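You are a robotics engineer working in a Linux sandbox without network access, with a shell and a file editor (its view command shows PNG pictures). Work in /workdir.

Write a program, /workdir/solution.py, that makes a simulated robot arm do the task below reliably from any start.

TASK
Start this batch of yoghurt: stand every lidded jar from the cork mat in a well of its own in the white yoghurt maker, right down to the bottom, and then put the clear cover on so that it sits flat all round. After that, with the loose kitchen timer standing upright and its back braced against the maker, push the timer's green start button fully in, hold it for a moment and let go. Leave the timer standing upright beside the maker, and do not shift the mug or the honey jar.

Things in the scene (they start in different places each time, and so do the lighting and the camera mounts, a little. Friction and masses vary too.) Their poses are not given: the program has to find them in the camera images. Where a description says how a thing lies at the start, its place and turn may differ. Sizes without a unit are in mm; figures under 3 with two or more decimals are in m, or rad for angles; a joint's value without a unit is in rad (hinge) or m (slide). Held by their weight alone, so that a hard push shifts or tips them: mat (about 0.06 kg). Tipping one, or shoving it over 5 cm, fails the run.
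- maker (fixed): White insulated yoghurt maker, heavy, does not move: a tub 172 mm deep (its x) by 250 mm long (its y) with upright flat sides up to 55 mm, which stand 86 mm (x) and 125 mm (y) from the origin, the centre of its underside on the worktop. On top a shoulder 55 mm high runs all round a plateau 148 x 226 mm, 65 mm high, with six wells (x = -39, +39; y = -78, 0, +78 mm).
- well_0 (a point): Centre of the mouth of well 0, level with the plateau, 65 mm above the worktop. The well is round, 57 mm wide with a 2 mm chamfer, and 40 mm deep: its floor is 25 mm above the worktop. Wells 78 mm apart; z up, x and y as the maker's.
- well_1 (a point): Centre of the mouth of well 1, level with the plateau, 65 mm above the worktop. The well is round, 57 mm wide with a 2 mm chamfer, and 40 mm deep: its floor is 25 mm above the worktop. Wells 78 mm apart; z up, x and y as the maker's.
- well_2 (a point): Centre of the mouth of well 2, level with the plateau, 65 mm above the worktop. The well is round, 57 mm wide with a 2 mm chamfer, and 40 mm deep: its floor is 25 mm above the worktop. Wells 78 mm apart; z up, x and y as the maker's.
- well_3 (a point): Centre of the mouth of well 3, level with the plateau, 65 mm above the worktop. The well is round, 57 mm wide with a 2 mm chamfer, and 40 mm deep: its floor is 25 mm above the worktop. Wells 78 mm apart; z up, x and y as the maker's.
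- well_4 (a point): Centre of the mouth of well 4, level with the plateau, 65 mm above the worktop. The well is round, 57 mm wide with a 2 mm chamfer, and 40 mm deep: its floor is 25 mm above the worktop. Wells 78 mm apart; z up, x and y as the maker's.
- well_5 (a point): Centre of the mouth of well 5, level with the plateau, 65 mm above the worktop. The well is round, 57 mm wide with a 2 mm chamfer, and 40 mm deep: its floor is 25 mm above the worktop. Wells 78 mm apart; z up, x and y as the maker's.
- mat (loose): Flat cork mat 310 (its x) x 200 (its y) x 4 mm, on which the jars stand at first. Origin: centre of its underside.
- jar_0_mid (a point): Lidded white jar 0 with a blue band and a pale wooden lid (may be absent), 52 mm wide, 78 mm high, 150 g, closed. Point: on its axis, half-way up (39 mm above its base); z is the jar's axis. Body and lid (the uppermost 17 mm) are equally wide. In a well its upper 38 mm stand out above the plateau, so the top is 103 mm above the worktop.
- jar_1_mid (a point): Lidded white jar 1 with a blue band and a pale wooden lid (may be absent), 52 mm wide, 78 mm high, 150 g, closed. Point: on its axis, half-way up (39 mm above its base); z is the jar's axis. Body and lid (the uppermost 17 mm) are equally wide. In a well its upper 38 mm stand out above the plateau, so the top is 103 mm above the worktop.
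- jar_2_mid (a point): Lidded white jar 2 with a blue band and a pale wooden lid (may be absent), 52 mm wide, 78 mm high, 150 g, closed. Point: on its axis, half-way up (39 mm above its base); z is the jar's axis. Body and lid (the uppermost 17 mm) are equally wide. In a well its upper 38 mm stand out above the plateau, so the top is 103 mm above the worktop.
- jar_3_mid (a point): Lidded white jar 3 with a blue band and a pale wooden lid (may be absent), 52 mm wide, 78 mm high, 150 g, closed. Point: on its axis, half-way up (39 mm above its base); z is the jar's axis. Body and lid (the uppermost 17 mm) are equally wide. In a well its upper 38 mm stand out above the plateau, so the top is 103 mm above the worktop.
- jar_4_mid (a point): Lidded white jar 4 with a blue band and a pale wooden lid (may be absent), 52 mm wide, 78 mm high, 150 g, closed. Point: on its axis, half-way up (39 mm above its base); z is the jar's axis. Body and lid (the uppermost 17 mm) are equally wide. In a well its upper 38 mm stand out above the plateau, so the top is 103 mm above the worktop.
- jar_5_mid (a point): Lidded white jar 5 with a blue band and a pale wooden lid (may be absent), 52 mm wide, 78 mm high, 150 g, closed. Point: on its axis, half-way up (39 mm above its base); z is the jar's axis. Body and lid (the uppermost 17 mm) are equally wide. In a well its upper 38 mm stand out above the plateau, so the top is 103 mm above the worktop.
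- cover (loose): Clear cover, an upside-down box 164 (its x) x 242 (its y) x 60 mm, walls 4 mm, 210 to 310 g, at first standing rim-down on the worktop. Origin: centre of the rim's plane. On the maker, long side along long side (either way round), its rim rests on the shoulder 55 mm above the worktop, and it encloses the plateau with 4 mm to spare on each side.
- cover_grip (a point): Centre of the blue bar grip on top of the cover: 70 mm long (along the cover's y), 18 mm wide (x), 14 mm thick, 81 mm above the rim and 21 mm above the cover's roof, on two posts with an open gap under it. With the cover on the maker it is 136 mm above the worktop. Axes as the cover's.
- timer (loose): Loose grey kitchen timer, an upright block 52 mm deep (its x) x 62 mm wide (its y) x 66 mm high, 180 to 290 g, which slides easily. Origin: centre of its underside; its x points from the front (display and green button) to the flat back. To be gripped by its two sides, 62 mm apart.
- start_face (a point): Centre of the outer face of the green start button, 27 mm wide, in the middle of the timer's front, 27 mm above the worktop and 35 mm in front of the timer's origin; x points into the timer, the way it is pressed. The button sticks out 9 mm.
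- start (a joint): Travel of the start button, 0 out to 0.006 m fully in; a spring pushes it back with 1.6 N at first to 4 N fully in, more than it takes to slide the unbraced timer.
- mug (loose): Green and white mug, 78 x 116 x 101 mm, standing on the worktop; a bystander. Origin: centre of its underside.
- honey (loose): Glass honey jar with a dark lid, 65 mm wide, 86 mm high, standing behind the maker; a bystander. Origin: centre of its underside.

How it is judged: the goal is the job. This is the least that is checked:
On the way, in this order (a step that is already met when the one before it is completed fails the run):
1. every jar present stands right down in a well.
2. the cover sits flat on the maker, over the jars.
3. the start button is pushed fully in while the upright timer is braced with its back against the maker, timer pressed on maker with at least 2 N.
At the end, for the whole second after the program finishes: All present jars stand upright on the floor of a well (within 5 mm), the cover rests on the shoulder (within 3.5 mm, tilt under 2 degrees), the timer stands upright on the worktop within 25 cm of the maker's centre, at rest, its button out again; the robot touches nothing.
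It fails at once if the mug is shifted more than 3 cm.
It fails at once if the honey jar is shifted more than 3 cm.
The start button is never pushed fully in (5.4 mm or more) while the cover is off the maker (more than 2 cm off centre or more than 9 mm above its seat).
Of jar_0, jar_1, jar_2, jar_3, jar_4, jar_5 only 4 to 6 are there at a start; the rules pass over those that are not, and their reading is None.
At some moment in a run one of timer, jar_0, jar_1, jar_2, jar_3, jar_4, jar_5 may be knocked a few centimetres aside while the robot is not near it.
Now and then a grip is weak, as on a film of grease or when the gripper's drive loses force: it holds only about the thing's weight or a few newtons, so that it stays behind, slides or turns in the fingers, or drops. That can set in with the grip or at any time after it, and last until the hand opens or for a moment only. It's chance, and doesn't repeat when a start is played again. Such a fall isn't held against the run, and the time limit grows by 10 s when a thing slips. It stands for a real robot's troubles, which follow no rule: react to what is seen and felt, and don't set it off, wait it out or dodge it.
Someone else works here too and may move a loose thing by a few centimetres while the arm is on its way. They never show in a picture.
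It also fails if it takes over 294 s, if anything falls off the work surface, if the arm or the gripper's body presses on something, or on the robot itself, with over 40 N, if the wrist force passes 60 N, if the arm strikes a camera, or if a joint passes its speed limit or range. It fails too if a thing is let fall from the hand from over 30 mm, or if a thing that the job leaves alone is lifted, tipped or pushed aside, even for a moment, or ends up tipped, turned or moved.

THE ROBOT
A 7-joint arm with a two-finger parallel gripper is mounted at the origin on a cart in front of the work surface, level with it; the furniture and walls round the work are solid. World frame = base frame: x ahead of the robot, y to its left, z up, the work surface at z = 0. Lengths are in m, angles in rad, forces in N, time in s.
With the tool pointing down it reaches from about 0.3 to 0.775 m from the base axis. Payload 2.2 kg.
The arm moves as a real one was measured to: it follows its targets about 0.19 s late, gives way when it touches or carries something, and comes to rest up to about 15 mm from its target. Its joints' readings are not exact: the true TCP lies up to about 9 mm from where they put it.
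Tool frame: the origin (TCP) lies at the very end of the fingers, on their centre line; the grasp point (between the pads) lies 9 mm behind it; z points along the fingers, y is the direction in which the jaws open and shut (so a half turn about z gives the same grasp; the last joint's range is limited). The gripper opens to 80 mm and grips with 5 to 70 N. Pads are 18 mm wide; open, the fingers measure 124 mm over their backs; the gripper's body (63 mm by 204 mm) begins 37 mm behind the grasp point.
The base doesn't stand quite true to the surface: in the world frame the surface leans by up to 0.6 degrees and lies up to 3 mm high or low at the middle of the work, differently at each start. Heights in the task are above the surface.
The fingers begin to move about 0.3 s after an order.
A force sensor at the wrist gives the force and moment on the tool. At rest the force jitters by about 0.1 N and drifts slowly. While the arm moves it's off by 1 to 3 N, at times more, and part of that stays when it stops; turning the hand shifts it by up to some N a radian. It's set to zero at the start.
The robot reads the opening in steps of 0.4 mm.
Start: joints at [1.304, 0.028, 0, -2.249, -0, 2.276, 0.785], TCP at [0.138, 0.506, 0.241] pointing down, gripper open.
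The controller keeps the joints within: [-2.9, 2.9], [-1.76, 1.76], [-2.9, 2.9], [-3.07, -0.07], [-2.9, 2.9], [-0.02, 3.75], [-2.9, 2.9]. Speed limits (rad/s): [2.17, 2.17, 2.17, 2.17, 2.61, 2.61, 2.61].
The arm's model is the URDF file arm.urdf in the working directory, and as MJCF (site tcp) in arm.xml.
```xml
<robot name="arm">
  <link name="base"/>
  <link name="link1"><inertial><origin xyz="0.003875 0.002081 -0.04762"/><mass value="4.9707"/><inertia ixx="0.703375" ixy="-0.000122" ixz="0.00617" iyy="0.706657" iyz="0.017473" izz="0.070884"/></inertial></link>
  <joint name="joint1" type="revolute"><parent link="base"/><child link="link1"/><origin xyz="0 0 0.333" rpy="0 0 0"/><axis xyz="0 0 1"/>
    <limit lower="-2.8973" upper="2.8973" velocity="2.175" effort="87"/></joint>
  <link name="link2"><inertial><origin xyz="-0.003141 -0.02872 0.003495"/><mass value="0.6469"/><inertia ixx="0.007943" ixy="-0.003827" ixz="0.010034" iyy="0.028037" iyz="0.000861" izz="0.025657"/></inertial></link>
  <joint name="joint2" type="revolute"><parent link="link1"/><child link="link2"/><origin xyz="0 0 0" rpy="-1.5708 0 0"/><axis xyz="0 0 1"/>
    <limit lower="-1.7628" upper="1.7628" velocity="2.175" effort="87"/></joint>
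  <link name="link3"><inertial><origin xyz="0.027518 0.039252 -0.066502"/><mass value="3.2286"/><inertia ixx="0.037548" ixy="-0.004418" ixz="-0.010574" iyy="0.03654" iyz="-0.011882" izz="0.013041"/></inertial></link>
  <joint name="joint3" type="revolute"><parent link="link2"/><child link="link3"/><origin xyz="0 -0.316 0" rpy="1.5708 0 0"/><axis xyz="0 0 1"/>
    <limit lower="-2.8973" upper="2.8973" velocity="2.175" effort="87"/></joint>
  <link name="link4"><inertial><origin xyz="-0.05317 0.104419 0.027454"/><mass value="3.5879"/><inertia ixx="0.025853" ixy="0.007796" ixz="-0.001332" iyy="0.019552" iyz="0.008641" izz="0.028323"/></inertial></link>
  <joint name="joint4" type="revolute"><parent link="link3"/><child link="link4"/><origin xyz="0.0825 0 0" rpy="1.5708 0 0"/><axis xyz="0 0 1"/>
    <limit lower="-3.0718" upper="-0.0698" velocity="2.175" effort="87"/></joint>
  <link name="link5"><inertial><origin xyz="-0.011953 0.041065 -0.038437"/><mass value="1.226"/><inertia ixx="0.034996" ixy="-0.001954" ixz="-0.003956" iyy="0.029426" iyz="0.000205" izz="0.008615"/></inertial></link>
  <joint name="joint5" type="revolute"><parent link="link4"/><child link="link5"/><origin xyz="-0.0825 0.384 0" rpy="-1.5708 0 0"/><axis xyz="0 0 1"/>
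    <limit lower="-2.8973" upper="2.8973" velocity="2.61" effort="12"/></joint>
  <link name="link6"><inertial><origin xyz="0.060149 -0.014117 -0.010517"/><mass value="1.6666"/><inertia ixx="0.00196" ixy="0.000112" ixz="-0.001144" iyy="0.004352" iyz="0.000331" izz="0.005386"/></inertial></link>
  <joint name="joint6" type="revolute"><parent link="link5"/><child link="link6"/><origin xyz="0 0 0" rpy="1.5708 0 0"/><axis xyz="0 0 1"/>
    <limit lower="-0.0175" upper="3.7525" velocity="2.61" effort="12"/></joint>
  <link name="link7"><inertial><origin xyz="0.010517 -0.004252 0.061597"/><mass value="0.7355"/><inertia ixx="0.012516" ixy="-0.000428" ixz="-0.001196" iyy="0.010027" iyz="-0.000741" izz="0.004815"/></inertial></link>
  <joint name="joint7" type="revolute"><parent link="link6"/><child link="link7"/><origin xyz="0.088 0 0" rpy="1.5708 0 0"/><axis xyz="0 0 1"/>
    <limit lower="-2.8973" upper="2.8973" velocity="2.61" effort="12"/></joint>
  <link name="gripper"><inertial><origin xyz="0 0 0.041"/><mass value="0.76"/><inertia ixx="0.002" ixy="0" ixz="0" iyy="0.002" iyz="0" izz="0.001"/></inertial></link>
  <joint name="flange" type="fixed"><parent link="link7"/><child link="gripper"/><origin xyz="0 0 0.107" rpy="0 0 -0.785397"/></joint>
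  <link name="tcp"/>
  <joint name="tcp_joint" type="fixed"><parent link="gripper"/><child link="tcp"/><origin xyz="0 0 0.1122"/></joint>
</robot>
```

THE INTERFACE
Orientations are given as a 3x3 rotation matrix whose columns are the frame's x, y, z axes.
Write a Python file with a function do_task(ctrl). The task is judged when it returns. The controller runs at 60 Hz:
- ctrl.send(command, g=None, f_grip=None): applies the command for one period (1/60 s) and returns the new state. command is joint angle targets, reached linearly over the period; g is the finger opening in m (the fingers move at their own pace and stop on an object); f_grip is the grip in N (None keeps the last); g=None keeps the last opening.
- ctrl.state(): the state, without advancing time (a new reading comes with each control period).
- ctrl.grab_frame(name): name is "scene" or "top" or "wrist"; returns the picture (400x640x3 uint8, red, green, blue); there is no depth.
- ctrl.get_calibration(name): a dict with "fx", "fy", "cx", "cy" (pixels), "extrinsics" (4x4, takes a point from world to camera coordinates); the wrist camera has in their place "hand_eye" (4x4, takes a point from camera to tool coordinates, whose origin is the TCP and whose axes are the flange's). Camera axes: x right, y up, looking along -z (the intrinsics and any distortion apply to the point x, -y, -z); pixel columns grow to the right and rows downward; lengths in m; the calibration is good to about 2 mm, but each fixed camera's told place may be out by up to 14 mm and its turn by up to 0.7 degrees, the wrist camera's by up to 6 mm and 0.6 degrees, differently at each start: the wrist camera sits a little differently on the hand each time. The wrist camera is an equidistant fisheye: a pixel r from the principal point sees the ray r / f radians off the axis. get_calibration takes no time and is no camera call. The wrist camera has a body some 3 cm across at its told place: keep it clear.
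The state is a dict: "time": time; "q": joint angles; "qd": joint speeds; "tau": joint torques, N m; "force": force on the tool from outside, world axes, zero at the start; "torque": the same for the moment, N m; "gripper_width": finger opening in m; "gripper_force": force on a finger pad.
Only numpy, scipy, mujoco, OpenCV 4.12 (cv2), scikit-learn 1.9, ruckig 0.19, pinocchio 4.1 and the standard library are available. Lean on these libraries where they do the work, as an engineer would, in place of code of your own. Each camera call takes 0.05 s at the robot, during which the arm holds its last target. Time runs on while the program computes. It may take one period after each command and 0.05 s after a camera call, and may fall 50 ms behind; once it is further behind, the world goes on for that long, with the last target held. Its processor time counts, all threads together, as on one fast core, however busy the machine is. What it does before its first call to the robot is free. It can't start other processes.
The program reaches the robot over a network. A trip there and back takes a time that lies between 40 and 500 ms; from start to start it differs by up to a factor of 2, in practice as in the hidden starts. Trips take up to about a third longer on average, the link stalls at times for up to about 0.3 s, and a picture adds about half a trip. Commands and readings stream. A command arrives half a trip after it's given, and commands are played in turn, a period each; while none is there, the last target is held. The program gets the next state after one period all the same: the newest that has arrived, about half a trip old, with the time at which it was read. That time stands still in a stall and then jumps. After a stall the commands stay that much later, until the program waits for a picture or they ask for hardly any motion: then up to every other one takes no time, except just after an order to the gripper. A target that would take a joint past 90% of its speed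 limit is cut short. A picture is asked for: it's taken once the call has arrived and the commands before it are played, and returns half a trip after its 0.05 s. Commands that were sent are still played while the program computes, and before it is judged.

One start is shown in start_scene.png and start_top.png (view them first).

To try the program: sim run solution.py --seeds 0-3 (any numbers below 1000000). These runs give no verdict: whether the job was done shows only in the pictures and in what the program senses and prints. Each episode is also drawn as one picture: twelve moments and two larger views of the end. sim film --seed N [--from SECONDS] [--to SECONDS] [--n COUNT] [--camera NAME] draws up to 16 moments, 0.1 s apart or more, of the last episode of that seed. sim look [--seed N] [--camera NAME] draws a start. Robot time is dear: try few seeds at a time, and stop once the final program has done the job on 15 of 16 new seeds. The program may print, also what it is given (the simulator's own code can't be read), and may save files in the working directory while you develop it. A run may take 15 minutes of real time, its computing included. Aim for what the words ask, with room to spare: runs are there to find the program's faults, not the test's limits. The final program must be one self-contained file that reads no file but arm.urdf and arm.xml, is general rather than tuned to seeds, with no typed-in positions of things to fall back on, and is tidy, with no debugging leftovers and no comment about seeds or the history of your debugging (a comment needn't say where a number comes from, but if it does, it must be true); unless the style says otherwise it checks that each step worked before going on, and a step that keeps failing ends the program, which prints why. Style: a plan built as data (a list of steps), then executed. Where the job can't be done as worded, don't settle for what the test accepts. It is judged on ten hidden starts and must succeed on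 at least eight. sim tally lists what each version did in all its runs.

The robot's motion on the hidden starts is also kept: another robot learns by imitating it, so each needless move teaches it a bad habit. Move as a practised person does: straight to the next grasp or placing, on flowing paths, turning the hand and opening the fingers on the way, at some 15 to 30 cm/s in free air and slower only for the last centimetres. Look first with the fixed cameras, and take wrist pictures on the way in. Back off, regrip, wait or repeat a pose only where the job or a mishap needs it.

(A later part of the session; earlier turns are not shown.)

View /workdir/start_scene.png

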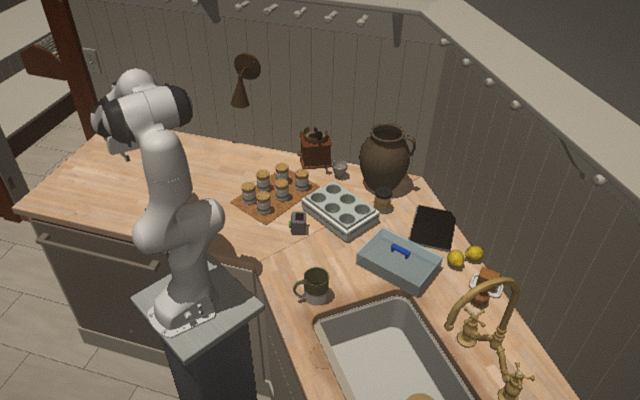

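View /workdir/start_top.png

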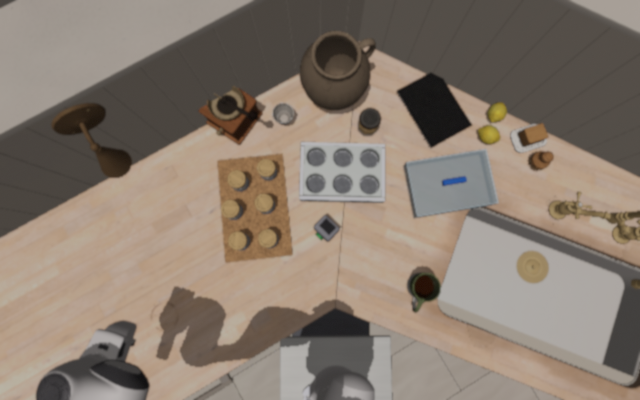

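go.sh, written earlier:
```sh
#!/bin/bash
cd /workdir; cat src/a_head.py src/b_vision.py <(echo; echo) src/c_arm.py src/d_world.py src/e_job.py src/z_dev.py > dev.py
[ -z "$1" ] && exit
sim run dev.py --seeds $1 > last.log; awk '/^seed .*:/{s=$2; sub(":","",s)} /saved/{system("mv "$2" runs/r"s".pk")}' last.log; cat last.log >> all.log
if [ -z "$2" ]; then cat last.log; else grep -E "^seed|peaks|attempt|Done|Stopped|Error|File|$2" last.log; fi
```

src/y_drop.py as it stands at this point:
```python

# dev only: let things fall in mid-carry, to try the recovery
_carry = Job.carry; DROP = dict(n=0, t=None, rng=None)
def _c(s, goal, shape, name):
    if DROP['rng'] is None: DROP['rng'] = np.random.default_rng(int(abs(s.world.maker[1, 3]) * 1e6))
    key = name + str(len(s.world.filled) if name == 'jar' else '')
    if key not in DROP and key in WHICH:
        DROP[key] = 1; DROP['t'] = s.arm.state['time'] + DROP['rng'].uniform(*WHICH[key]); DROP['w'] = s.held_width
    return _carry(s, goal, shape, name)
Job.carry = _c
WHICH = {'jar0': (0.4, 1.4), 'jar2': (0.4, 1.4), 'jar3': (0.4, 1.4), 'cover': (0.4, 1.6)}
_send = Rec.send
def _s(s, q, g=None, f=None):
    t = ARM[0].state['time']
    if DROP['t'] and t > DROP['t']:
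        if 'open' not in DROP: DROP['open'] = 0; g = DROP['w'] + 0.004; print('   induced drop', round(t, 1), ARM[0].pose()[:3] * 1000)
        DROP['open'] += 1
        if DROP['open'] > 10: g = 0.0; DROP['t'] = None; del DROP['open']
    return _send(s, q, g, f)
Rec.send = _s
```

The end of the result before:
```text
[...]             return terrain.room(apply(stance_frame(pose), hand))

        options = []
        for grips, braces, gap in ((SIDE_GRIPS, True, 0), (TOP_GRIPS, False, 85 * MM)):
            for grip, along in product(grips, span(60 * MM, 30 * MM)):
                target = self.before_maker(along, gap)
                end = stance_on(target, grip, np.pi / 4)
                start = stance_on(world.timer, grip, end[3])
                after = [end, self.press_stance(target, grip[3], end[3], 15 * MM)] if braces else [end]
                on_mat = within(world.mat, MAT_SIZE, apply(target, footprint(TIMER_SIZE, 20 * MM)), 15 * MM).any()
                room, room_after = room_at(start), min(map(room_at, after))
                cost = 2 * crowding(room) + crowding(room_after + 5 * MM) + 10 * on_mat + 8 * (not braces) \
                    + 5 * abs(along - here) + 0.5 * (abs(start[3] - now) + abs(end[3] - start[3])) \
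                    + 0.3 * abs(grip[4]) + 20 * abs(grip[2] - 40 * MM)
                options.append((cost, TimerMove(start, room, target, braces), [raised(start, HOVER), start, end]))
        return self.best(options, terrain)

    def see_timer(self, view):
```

```bash
cd /workdir && sed -i "s/'cover': (0.4, 1.6)}/'cover': (0.4, 1.6), 'timer': (0.2, 0.8)}/" src/y_drop.py; EXTRA=src/y_drop.py ./go.sh 42,45,46,47 | grep -vE "^    (jar|  kf|maker|timer \[|grasp|well|held|lower) " | cut -c1-200
```

```text
seed 42: ran (43.2 s, 7.45 s of it while the program computed)
  peaks (forces smoothed over 0.04 s; joint_speed as a share of its limit): {'wrist_N': 3.38, 'joint_speed': 0.47}; upsets: ['jar_1 knocked at 32.0 s']
  printed:
    late/early (0.01, True) (0.015, True)
    0.4 Step(action='load_jar', arguments=(3,))
       induced drop 5.8 [603.   15.8 139.5]
    6.5 s: it slipped from the fingers
    6.5 Step(action='find_jar', arguments=(array([ 0.6, -0.1,  0.1]),))
    stray [516.   -6.4  79.4] [-2.1 99.2 12.6] [(36, 0.27), (23, 0.19), (23, 0.2), (27, 0.22), (24, 0.19), (24, 0.28), (24, 0.2), (28, 0.22)]
    stray [499.2  59.9  -0.8] [-38.9  91.8  -7.7] [(27, 0.32), (30, 0.26), (26, 0.21), (19, 0.19), (26, 0.21), (23, 0.21), (19, 0.18), (15, 0.23)]
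    stray [601.9  65.8  40.3] [ -0.6 100.    1.6] [(28, 0.21), (19, 0.17), (33, 0.25), (26, 0.2), (20, 0.27), (26, 0.2), (28, 0.21), (27, 0.29)]
    stray [460.7  57.2  -9.2] [-16.5  96.4  21.1] [(40, 0.3), (23, 0.2), (34, 0.26), (26, 0.2), (21, 0.16), (43, 0.33), (24, 0.21), (31, 0.23)]
    13.6 s: find_jar, attempt 1: a jar is missing
    13.6 Step(action='find_jar', arguments=(array([ 0.6, -0.1,  0.1]),))
    stray [559.2 -60.6  81.9] [ 34.7 -37.6  85.9] [(19, 0.16), (32, 0.29), (24, 0.19), (23, 0.18), (26, 0.21), (26, 0.2), (37, 0.28), (26, 0.21)]
    stray [ 423.  -196.2   47.5] [-79.5 -57.5  19.2] [(20, 0.22), (19, 0.19), (25, 0.19), (30, 0.24), (19, 0.21), (28, 0.22), (22, 0.2), (35, 0.28)]
    stray [683.3  62.7   5. ] [-62.8  77.  -11.5] [(30, 0.23), (27, 0.2), (29, 0.22), (29, 0.22), (32, 0.24), (18, 0.16), (22, 0.27), (19, 0.2)]
    stray [482.3  52.1  -1.7] [-28.1  95.7  -6.9] [(21, 0.17), (36, 0.27), (27, 0.2), (43, 0.33), (38, 0.29), (28, 0.23), (24, 0.2), (29, 0.22)]
    20.3 s: find_jar, attempt 2: a jar is missing
    20.3 Step(action='find_jar', arguments=(array([ 0.6, -0.1,  0.1]),))
    stray [ 846.7 -270.3    9.9] [-37.4  91.8  13.3] [(27, 0.23), (25, 0.22), (35, 0.27), (24, 0.19), (28, 0.21), (26, 0.22), (30, 0.24), (42, 0.32)]
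    stray [ 391.6 -213.5   40.9] [-16.9 -29.9  93.9] [(21, 0.24), (27, 0.3), (27, 0.21), (29, 0.23), (24, 0.27), (22, 0.18), (22, 0.27), (30, 0.29)]
    stray [315.7 216.5  -2.5] [ 84.1  -6.1 -53.8] [(28, 0.21), (27, 0.2), (26, 0.2), (28, 0.21), (30, 0.23), (19, 0.24), (40, 0.32), (18, 0.16)]
    stray [482.3  50.4   0.8] [-34.9  93.4  -7.9] [(30, 0.23), (31, 0.23), (46, 0.35), (28, 0.23), (25, 0.2), (37, 0.28), (20, 0.17), (27, 0.2)]
    27.7 s: find_jar, attempt 3: a jar is missing
    27.7 Step(action='find_jar', arguments=(array([ 0.6, -0.1,  0.1]),))
    stray [ 811.  -135.3   19.9] [-15.1   5.9  98.7] [(25, 0.21), (28, 0.21), (28, 0.25), (24, 0.19), (27, 0.2), (26, 0.21), (59, 0.52), (43, 0.33)]
    stray [ 395.6 -214.4   50.2] [-11.  -12.3  98.6] [(22, 0.23), (20, 0.23), (25, 0.19), (26, 0.21), (27, 0.2), (20, 0.26), (23, 0.28), (29, 0.27)]
    stray [701.9 135.5  20.9] [-98.7   5.4  15.2] [(25, 0.19), (27, 0.2), (26, 0.2), (24, 0.18), (28, 0.21), (30, 0.23), (15, 0.13), (23, 0.17)]
    stray [481.8  50.7   3. ] [-36.8  93.    0.1] [(33, 0.25), (42, 0.32), (23, 0.19), (21, 0.16), (29, 0.22), (42, 0.32), (27, 0.23), (34, 0.26)]
    34.6 s: find_jar, attempt 4: a jar is missing
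    34.6 Step(action='find_jar', arguments=(array([ 0.6, -0.1,  0.1]),))
    stray [ 804.1 -132.1   35.6] [-16.4   7.1  98.4] [(34, 0.26), (29, 0.25), (30, 0.23), (24, 0.19), (27, 0.23), (63, 0.57), (25, 0.19), (38, 0.29)]
    stray [473.2  54.  -15.8] [ 4.5 90.8 41.6] [(17, 0.18), (19, 0.18), (31, 0.25), (26, 0.2), (26, 0.22), (25, 0.32), (29, 0.32), (23, 0.17)]
    stray [623.1  54.8   7.3] [-29.2  95.6   1.9] [(28, 0.21), (31, 0.23), (26, 0.2), (25, 0.19), (31, 0.23), (22, 0.26), (20, 0.22), (20, 0.27)]
    stray [480.3  51.3   1.4] [-35.9  93.4   0.1] [(24, 0.18), (22, 0.19), (25, 0.19), (25, 0.2), (40, 0.3), (40, 0.3), (24, 0.2), (32, 0.24)]
    41.5 s: find_jar, attempt 5: a jar is missing
    Stopped: find_jar keeps failing.
    saved runs/75502260.pk
seed 45: ran (77.57 s, 1.69 s of it while the program computed)
  peaks (forces smoothed over 0.04 s; joint_speed as a share of its limit): {'wrist_N': 23.14, 'joint_speed': 0.54}; upsets: ['timer knocked at 41.7 s']
  printed:
    late/early (0.015, True) (0.015, True)
    0.6 Step(action='load_jar', arguments=(5,))
       induced drop 6.0 [603.  219.3  90. ]
    6.4 s: the grip is weak
    6.4 Step(action='load_jar', arguments=(5,))
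    12.8 Step(action='load_jar', arguments=(0,))
    20.3 Step(action='load_jar', arguments=(1,))
       induced drop 24.6 [385.6 230.   63. ]
    24.9 s: the grip is weak
    24.9 Step(action='load_jar', arguments=(1,))
    25.9 s: the jar is not where it stood
    25.9 Step(action='find_jar', arguments=(array([0.4, 0.2, 0. ]),))
    stray [387.3 232.4   6.1] [ -0.8  -0.  100. ] [(104, 0.79), (39, 0.3), (23, 0.17), (20, 0.15), (22, 0.17), (10, 0.14), (15, 0.11), (31, 0.26)]
    26.9 Step(action='load_jar', arguments=(1,))
    34.1 Step(action='load_jar', arguments=(2,))
       induced drop 38.5 [497.9 254.6  95.8]
    39.2 s: it slipped from the fingers
    39.2 Step(action='find_jar', arguments=(array([0.5, 0.1, 0.1]),))
    stray [536.7 158.   26.3] [ 11.4 -99.3   0.9] [(85, 0.64), (114, 0.86), (114, 0.86), (54, 0.41), (50, 0.38), (38, 0.29), (85, 0.64), (19, 0.14)]
    fallen grip [ 540.3  126.2   17.6 1684.8   -0.     0. ] 0.08
    43.9 Step(action='load_jar', arguments=(2,))
    46.7 s: the jar is laid in the open
    46.7 Step(action='find_jar', arguments=(array([0.5, 0.3, 0. ]),))
    stray [490.2 251.5  27.7] [  -0.  -100.     1.4] [(74, 0.56), (116, 0.88), (73, 0.55), (48, 0.36), (74, 0.56), (40, 0.3), (40, 0.3), (22, 0.17)]
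    fallen grip [ 490.2  197.2   20.3 1570.5  422.1    0. ] 0.08
    51.6 Step(action='load_jar', arguments=(2,))
    67.2 Step(action='check_mat', arguments=())
    69.5 Step(action='put_cover_on', arguments=())
    cover [ 596.  -360.5    0.5] [0.  0.  9.8] 192 0.93
    seat [ -31.5 -320.8  -55.9    0.8   -0.8   52.4]
       induced drop 72.1 [ 578.2 -220.9  196.8]
    72.8 s: put_cover_on, attempt 1: it slipped from the fingers
    72.8 Step(action='put_cover_on', arguments=())
    73.8 s: put_cover_on, attempt 2: the cover is not seen
    73.8 Step(action='put_cover_on', arguments=())
    74.6 s: put_cover_on, attempt 3: the cover is not seen
    74.6 Step(action='put_cover_on', arguments=())
    75.4 s: put_cover_on, attempt 4: the cover is not seen
    75.4 Step(action='put_cover_on', arguments=())
    76.1 s: put_cover_on, attempt 5: the cover is not seen
    Stopped: put_cover_on keeps failing.
    saved runs/68947698.pk
seed 46: ran (102.14 s, 3.08 s of it while the program computed)
  peaks (forces smoothed over 0.04 s; joint_speed as a share of its limit): {'wrist_N': 19.44, 'joint_speed': 0.7}; upsets: ['jar_2 knocked at 55.7 s']
  printed:
    late/early (0.015, True) (0.015, True)
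    0.4 Step(action='load_jar', arguments=(4,))
       induced drop 6.0 [680.3  34.9 139.6]
    9.0 s: load_jar, attempt 1: the jar caught on the well's rim
    9.0 Step(action='load_jar', arguments=(4,))
    12.8 Step(action='load_jar', arguments=(5,))
    18.5 s: the grip is weak
    18.5 Step(action='load_jar', arguments=(5,))
    24.8 Step(action='load_jar', arguments=(0,))
       induced drop 29.2 [583.9   8.9 139.5]
    30.0 s: it slipped from the fingers
    30.0 Step(action='find_jar', arguments=(array([ 0.6, -0. ,  0.1]),))
    31.6 Step(action='load_jar', arguments=(0,))
    31.6 Step(action='load_jar', arguments=(1,))
       induced drop 35.9 [579.  153.9 140.7]
    36.6 s: it slipped from the fingers
    36.6 Step(action='find_jar', arguments=(array([0.6, 0. , 0.1]),))
    stray [620.9  61.   82.9] [ -1.1 -99.1  13.2] [(90, 0.82), (22, 0.17), (33, 0.25), (22, 0.17), (24, 0.18), (28, 0.22), (33, 0.25), (22, 0.17)]
    fallen grip [ 620.2   -0.7   82.9 1559.9  304.2    0. ] 0.08
    41.0 Step(action='load_jar', arguments=(1,))
    41.8 s: the grip is weak
    41.8 Step(action='find_jar', arguments=(array([0.6, 0.1, 0.1]),))
    stray [621.   60.7  83.1] [ -1.1 -99.   13.8] [(95, 0.8), (81, 0.68), (26, 0.2), (23, 0.17), (35, 0.27), (31, 0.23), (41, 0.56), (12, 0.19)]
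    fallen grip [ 620.3   -1.    83.5 1559.2  297.5    0. ] 0.08
    47.8 Step(action='load_jar', arguments=(1,))
    64.4 Step(action='load_jar', arguments=(2,))
    71.8 Step(action='check_mat', arguments=())
    74.4 Step(action='put_cover_on', arguments=())
    cover [ 580.4 -351.5    1. ] [-0.6 -0.2 -5.9] 179 1.0
    seat [ -79.5 -387.7  -53.7   -1.7   -1.9 -149. ]
       induced drop 77.5 [619.3 -58.6 196.1]
    78.5 s: put_cover_on, attempt 1: it slipped from the fingers
    78.5 Step(action='put_cover_on', arguments=())
    cover [655.2  26.   78.4] [ 9.9 -2.7  1.1] 166 0.95
    seat [ -4.7 -10.2  23.8 181.6 -39.4 -25.2]
    cover [659.3  35.2  53.3] [-0.6 -0.3  3. ] 215 0.97
    seat [-0.6 -1.  -1.3 -1.5 -1.8  6.9]
    86.9 Step(action='brace_timer', arguments=())
    timer move (array([ 455.5, -103.2,   42. , 1047.2,  244.3,    0. ]), 0.015, True)
    timer move (array([ 452.8, -104.1,   37.7,  935.1,  349.1,    0. ]), 0.015, True)
       induced drop 91.8 [469.6 -87.2  51.9]
    timer down [ 8.4 -0.3  0.   7.4 -8.2 -4.6] [-8.8  0.5 11.8]
    95.6 Step(action='press_start', arguments=())
    press gap -8.329377977151164 -60.655103719506975 -0.2681370347456866
    press 11.849017933513013 6.371919062076422 [ -1.8   0.9   0.1  -0.3 -11.5   0.4]
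    100.3 Step(action='check_timer', arguments=())
    timer [550.4 -31.7  -1. ] 2.8 [(0.88, 0.44), (0.68, 0.05)]
    final gap 0.6230031537272085 0.21885149423307856
    Done after 101 s.
    saved runs/72342855.pk
seed 47: ran (133.98 s, 11.11 s of it while the program computed)
  peaks (forces smoothed over 0.04 s; joint_speed as a share of its limit): {'wrist_N': 7.1, 'joint_speed': 0.62}; upsets: ['jar_0 knocked at 52.1 s']
  printed:
    late/early (0.015, True) (0.015, True)
    0.5 Step(action='load_jar', arguments=(4,))
       induced drop 5.3 [607.8 188.3 130. ]
    6.1 s: it slipped from the fingers
    6.1 Step(action='find_jar', arguments=(array([0.7, 0.1, 0.1]),))
    stray [647.5 174.3  28.4] [12.5 99.2 -0.4] [(104, 0.79), (69, 0.52), (70, 0.53), (69, 0.52), (28, 0.21), (31, 0.23), (29, 0.25), (34, 0.26)]
    fallen grip [ 650.1  195.3   19.8 1445.   349.1    0. ] 0.08
    11.3 Step(action='load_jar', arguments=(4,))
    15.5 s: the jar is laid in the open
    15.5 Step(action='find_jar', arguments=(array([0.5, 0.3, 0. ]),))
    stray [554.  287.6  31.6] [99.5  1.8 10. ] [(102, 0.77), (105, 0.8), (72, 0.6), (10, 0.21), (11, 0.33), (21, 0.23), (11, 0.23), (103, 0.78)]
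    fallen grip [585.9 288.2  25.8  18.2   0.    0. ] 0.08
    20.3 Step(action='load_jar', arguments=(4,))
    22.5 s: the jar is laid in the open
    22.5 Step(action='find_jar', arguments=(array([0.5, 0.3, 0. ]),))
    stray [544.2 289.8  33. ] [99.5  1.   9.8] [(109, 0.83), (12, 0.17), (7, 0.16), (9, 0.2), (20, 0.24), (100, 0.76), (12, 0.26), (19, 0.51)]
    fallen grip [576.  290.1  27.1   9.9   0.    0. ] 0.08
    26.6 Step(action='load_jar', arguments=(4,))
    28.8 s: the jar is laid in the open
    28.8 Step(action='find_jar', arguments=(array([0.5, 0.3, 0. ]),))
    stray [542.8 290.7  32.8] [99.9  0.   4.5] [(110, 0.83), (13, 0.29), (11, 0.18), (12, 0.29), (13, 0.36), (17, 0.19), (27, 0.2), (24, 0.55)]
    fallen grip [574.7 290.7  25.3   0.1   0.    0. ] 0.08
    33.1 Step(action='load_jar', arguments=(4,))
    35.5 s: the jar is laid in the open
    35.5 Step(action='load_jar', arguments=(4,))
    36.7 s: the jar is not where it stood
    36.7 Step(action='find_jar', arguments=(array([0.5, 0.3, 0. ]),))
    stray [546.5 290.1  33.3] [99.5  1.   9.9] [(109, 0.83), (10, 0.15), (5, 0.15), (12, 0.26), (111, 0.84), (27, 0.34), (25, 0.19), (22, 0.17)]
    fallen grip [578.3 290.5  27.4  10.4   0.    0. ] 0.08
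    40.5 Step(action='load_jar', arguments=(4,))
    42.6 s: the jar is laid in the open
    42.6 Step(action='find_jar', arguments=(array([0.5, 0.3, 0. ]),))
    stray [543.6 289.9  32.5] [99.6  0.5  9.1] [(105, 0.8), (12, 0.2), (105, 0.8), (5, 0.24), (10, 0.21), (15, 0.29), (18, 0.19), (25, 0.35)]
    fallen grip [575.5 290.1  26.5   5.1   0.    0. ] 0.08
    46.8 Step(action='load_jar', arguments=(4,))
    48.9 s: the jar is laid in the open
    48.9 Step(action='find_jar', arguments=(array([0.5, 0.3, 0. ]),))
    stray [542.9 290.3  32.6] [99.9 -0.   4.4] [(109, 0.83), (10, 0.3), (7, 0.18), (9, 0.16), (20, 0.49), (107, 0.81), (20, 0.2), (24, 0.18)]
    fallen grip [574.9 290.2  25.   -0.4   0.    0. ] 0.08
    53.3 Step(action='load_jar', arguments=(4,))
    55.6 s: the jar is laid in the open
    55.6 Step(action='find_jar', arguments=(array([0.5, 0.3, 0. ]),))
    stray [545.9 289.2  32.5] [99.5  1.5  9.5] [(107, 0.81), (11, 0.18), (6, 0.18), (106, 0.8), (10, 0.18), (19, 0.42), (18, 0.14), (24, 0.18)]
    fallen grip [577.7 289.7  26.5  14.9   0.    0. ] 0.08
    59.9 Step(action='load_jar', arguments=(4,))
    62.1 s: the jar is laid in the open
    62.1 Step(action='find_jar', arguments=(array([0.5, 0.3, 0. ]),))
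    stray [543.3 290.3  32.3] [99.9 -0.2  4.4] [(110, 0.83), (11, 0.18), (3, 0.08), (7, 0.14), (46, 0.35), (16, 0.42), (17, 0.38), (22, 0.17)]
    fallen grip [575.3 290.2  24.7  -2.3   0.    0. ] 0.08
    66.3 Step(action='load_jar', arguments=(4,))
    68.6 s: the jar is laid in the open
    68.6 Step(action='find_jar', arguments=(array([0.5, 0.3, 0. ]),))
    stray [545.4 290.3  32.9] [99.9  0.1  4.7] [(108, 0.82), (11, 0.19), (9, 0.24), (49, 0.37), (17, 0.4), (15, 0.25), (106, 0.8), (22, 0.17)]
    fallen grip [577.4 290.3  25.4   1.2   0.    0. ] 0.08
    72.8 Step(action='load_jar', arguments=(4,))
    75.2 s: the jar is laid in the open
    75.2 Step(action='find_jar', arguments=(array([0.5, 0.3, 0. ]),))
    stray [546.3 289.7  33.7] [99.5  1.6  9.4] [(106, 0.8), (8, 0.15), (7, 0.18), (11, 0.26), (19, 0.4), (52, 0.39), (15, 0.33), (17, 0.13)]
    fallen grip [578.1 290.2  27.7  16.2   0.    0. ] 0.08
    79.3 Step(action='load_jar', arguments=(4,))
    81.4 s: the jar is laid in the open
    81.4 Step(action='find_jar', arguments=(array([0.5, 0.3, 0. ]),))
    stray [542.7 290.2  32.4] [99.9 -0.5  4.5] [(110, 0.83), (10, 0.18), (8, 0.24), (86, 0.65), (13, 0.22), (13, 0.27), (17, 0.38), (18, 0.14)]
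    fallen grip [574.6 290.1  24.8  -5.2   0.    0. ] 0.08
    85.5 Step(action='load_jar', arguments=(4,))
    87.9 s: the jar is laid in the open
    87.9 Step(action='load_jar', arguments=(4,))
    89.1 s: the jar is not where it stood
    89.1 Step(action='find_jar', arguments=(array([0.5, 0.3, 0. ]),))
    stray [545.3 290.3  33.1] [99.9  0.4  4.5] [(112, 0.85), (14, 0.19), (9, 0.28), (10, 0.27), (19, 0.54), (16, 0.12), (24, 0.18), (21, 0.16)]
    fallen grip [577.2 290.5  25.5   3.9   0.    0. ] 0.08
    93.0 Step(action='load_jar', arguments=(4,))
    95.5 s: the jar is laid in the open
    95.5 Step(action='find_jar', arguments=(array([0.5, 0.3, 0. ]),))
    stray [544.5 289.8  32.8] [99.9  0.2  4.6] [(112, 0.85), (12, 0.19), (9, 0.24), (22, 0.52), (19, 0.28), (11, 0.27), (106, 0.8), (9, 0.27)]
    fallen grip [576.5 289.9  25.3   2.    0.    0. ] 0.08
    99.6 Step(action='load_jar', arguments=(4,))
    102.1 s: the jar is laid in the open
    102.1 Step(action='find_jar', arguments=(array([0.5, 0.3, 0. ]),))
    stray [544.6 289.8  32. ] [99.9  0.2  5.1] [(108, 0.82), (49, 0.37), (9, 0.16), (8, 0.21), (44, 0.33), (9, 0.2), (28, 0.21), (20, 0.45)]
    fallen grip [576.5 289.9  24.6   1.6   0.    0. ] 0.08
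    106.4 Step(action='load_jar', arguments=(4,))
    108.8 s: the jar is laid in the open
    108.8 Step(action='find_jar', arguments=(array([0.5, 0.3, 0. ]),))
    stray [545.5 290.4  33.3] [99.9  0.1  4.6] [(109, 0.83), (10, 0.17), (11, 0.32), (50, 0.38), (8, 0.21), (21, 0.43), (104, 0.79), (26, 0.2)]
    fallen grip [577.4 290.4  25.7   1.4   0.    0. ] 0.08
    113.1 Step(action='load_jar', arguments=(4,))
    115.2 s: the jar is laid in the open
    115.2 Step(action='find_jar', arguments=(array([0.5, 0.3, 0. ]),))
    stray [544.4 289.5  32.2] [99.9  0.4  4.8] [(108, 0.82), (11, 0.24), (10, 0.24), (44, 0.33), (20, 0.43), (9, 0.14), (104, 0.79), (20, 0.15)]
    fallen grip [576.3 289.6  24.7   3.7   0.    0. ] 0.08
    119.3 Step(action='load_jar', arguments=(4,))
    121.8 s: the jar is laid in the open
    121.8 Step(action='find_jar', arguments=(array([0.5, 0.3, 0. ]),))
    stray [545.9 290.1  31.9] [99.9  0.   5. ] [(108, 0.82), (8, 0.12), (6, 0.14), (43, 0.33), (43, 0.33), (13, 0.22), (18, 0.38), (29, 0.22)]
    fallen grip [577.9 290.1  24.5   0.4   0.    0. ] 0.08
    126.1 Step(action='load_jar', arguments=(4,))
    128.5 s: the jar is laid in the open
    128.5 Step(action='find_jar', arguments=(array([0.5, 0.3, 0. ]),))
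    stray [545.4 290.1  33. ] [99.9  0.6  4.9] [(112, 0.85), (9, 0.16), (9, 0.28), (47, 0.36), (18, 0.46), (11, 0.26), (110, 0.83), (24, 0.18)]
    fallen grip [577.4 290.3  25.6   5.7   0.    0. ] 0.08
    Stopped: steps keep having to be done again.
    saved runs/80730465.pk
seed 42 drawn, picture: /workdir/pics/film_63_42.png
seed 45 drawn, picture: /workdir/pics/film_63_45.png
seed 46 drawn, picture: /workdir/pics/film_63_46.png
seed 47 drawn, picture: /workdir/pics/film_63_47.png
4 run
```

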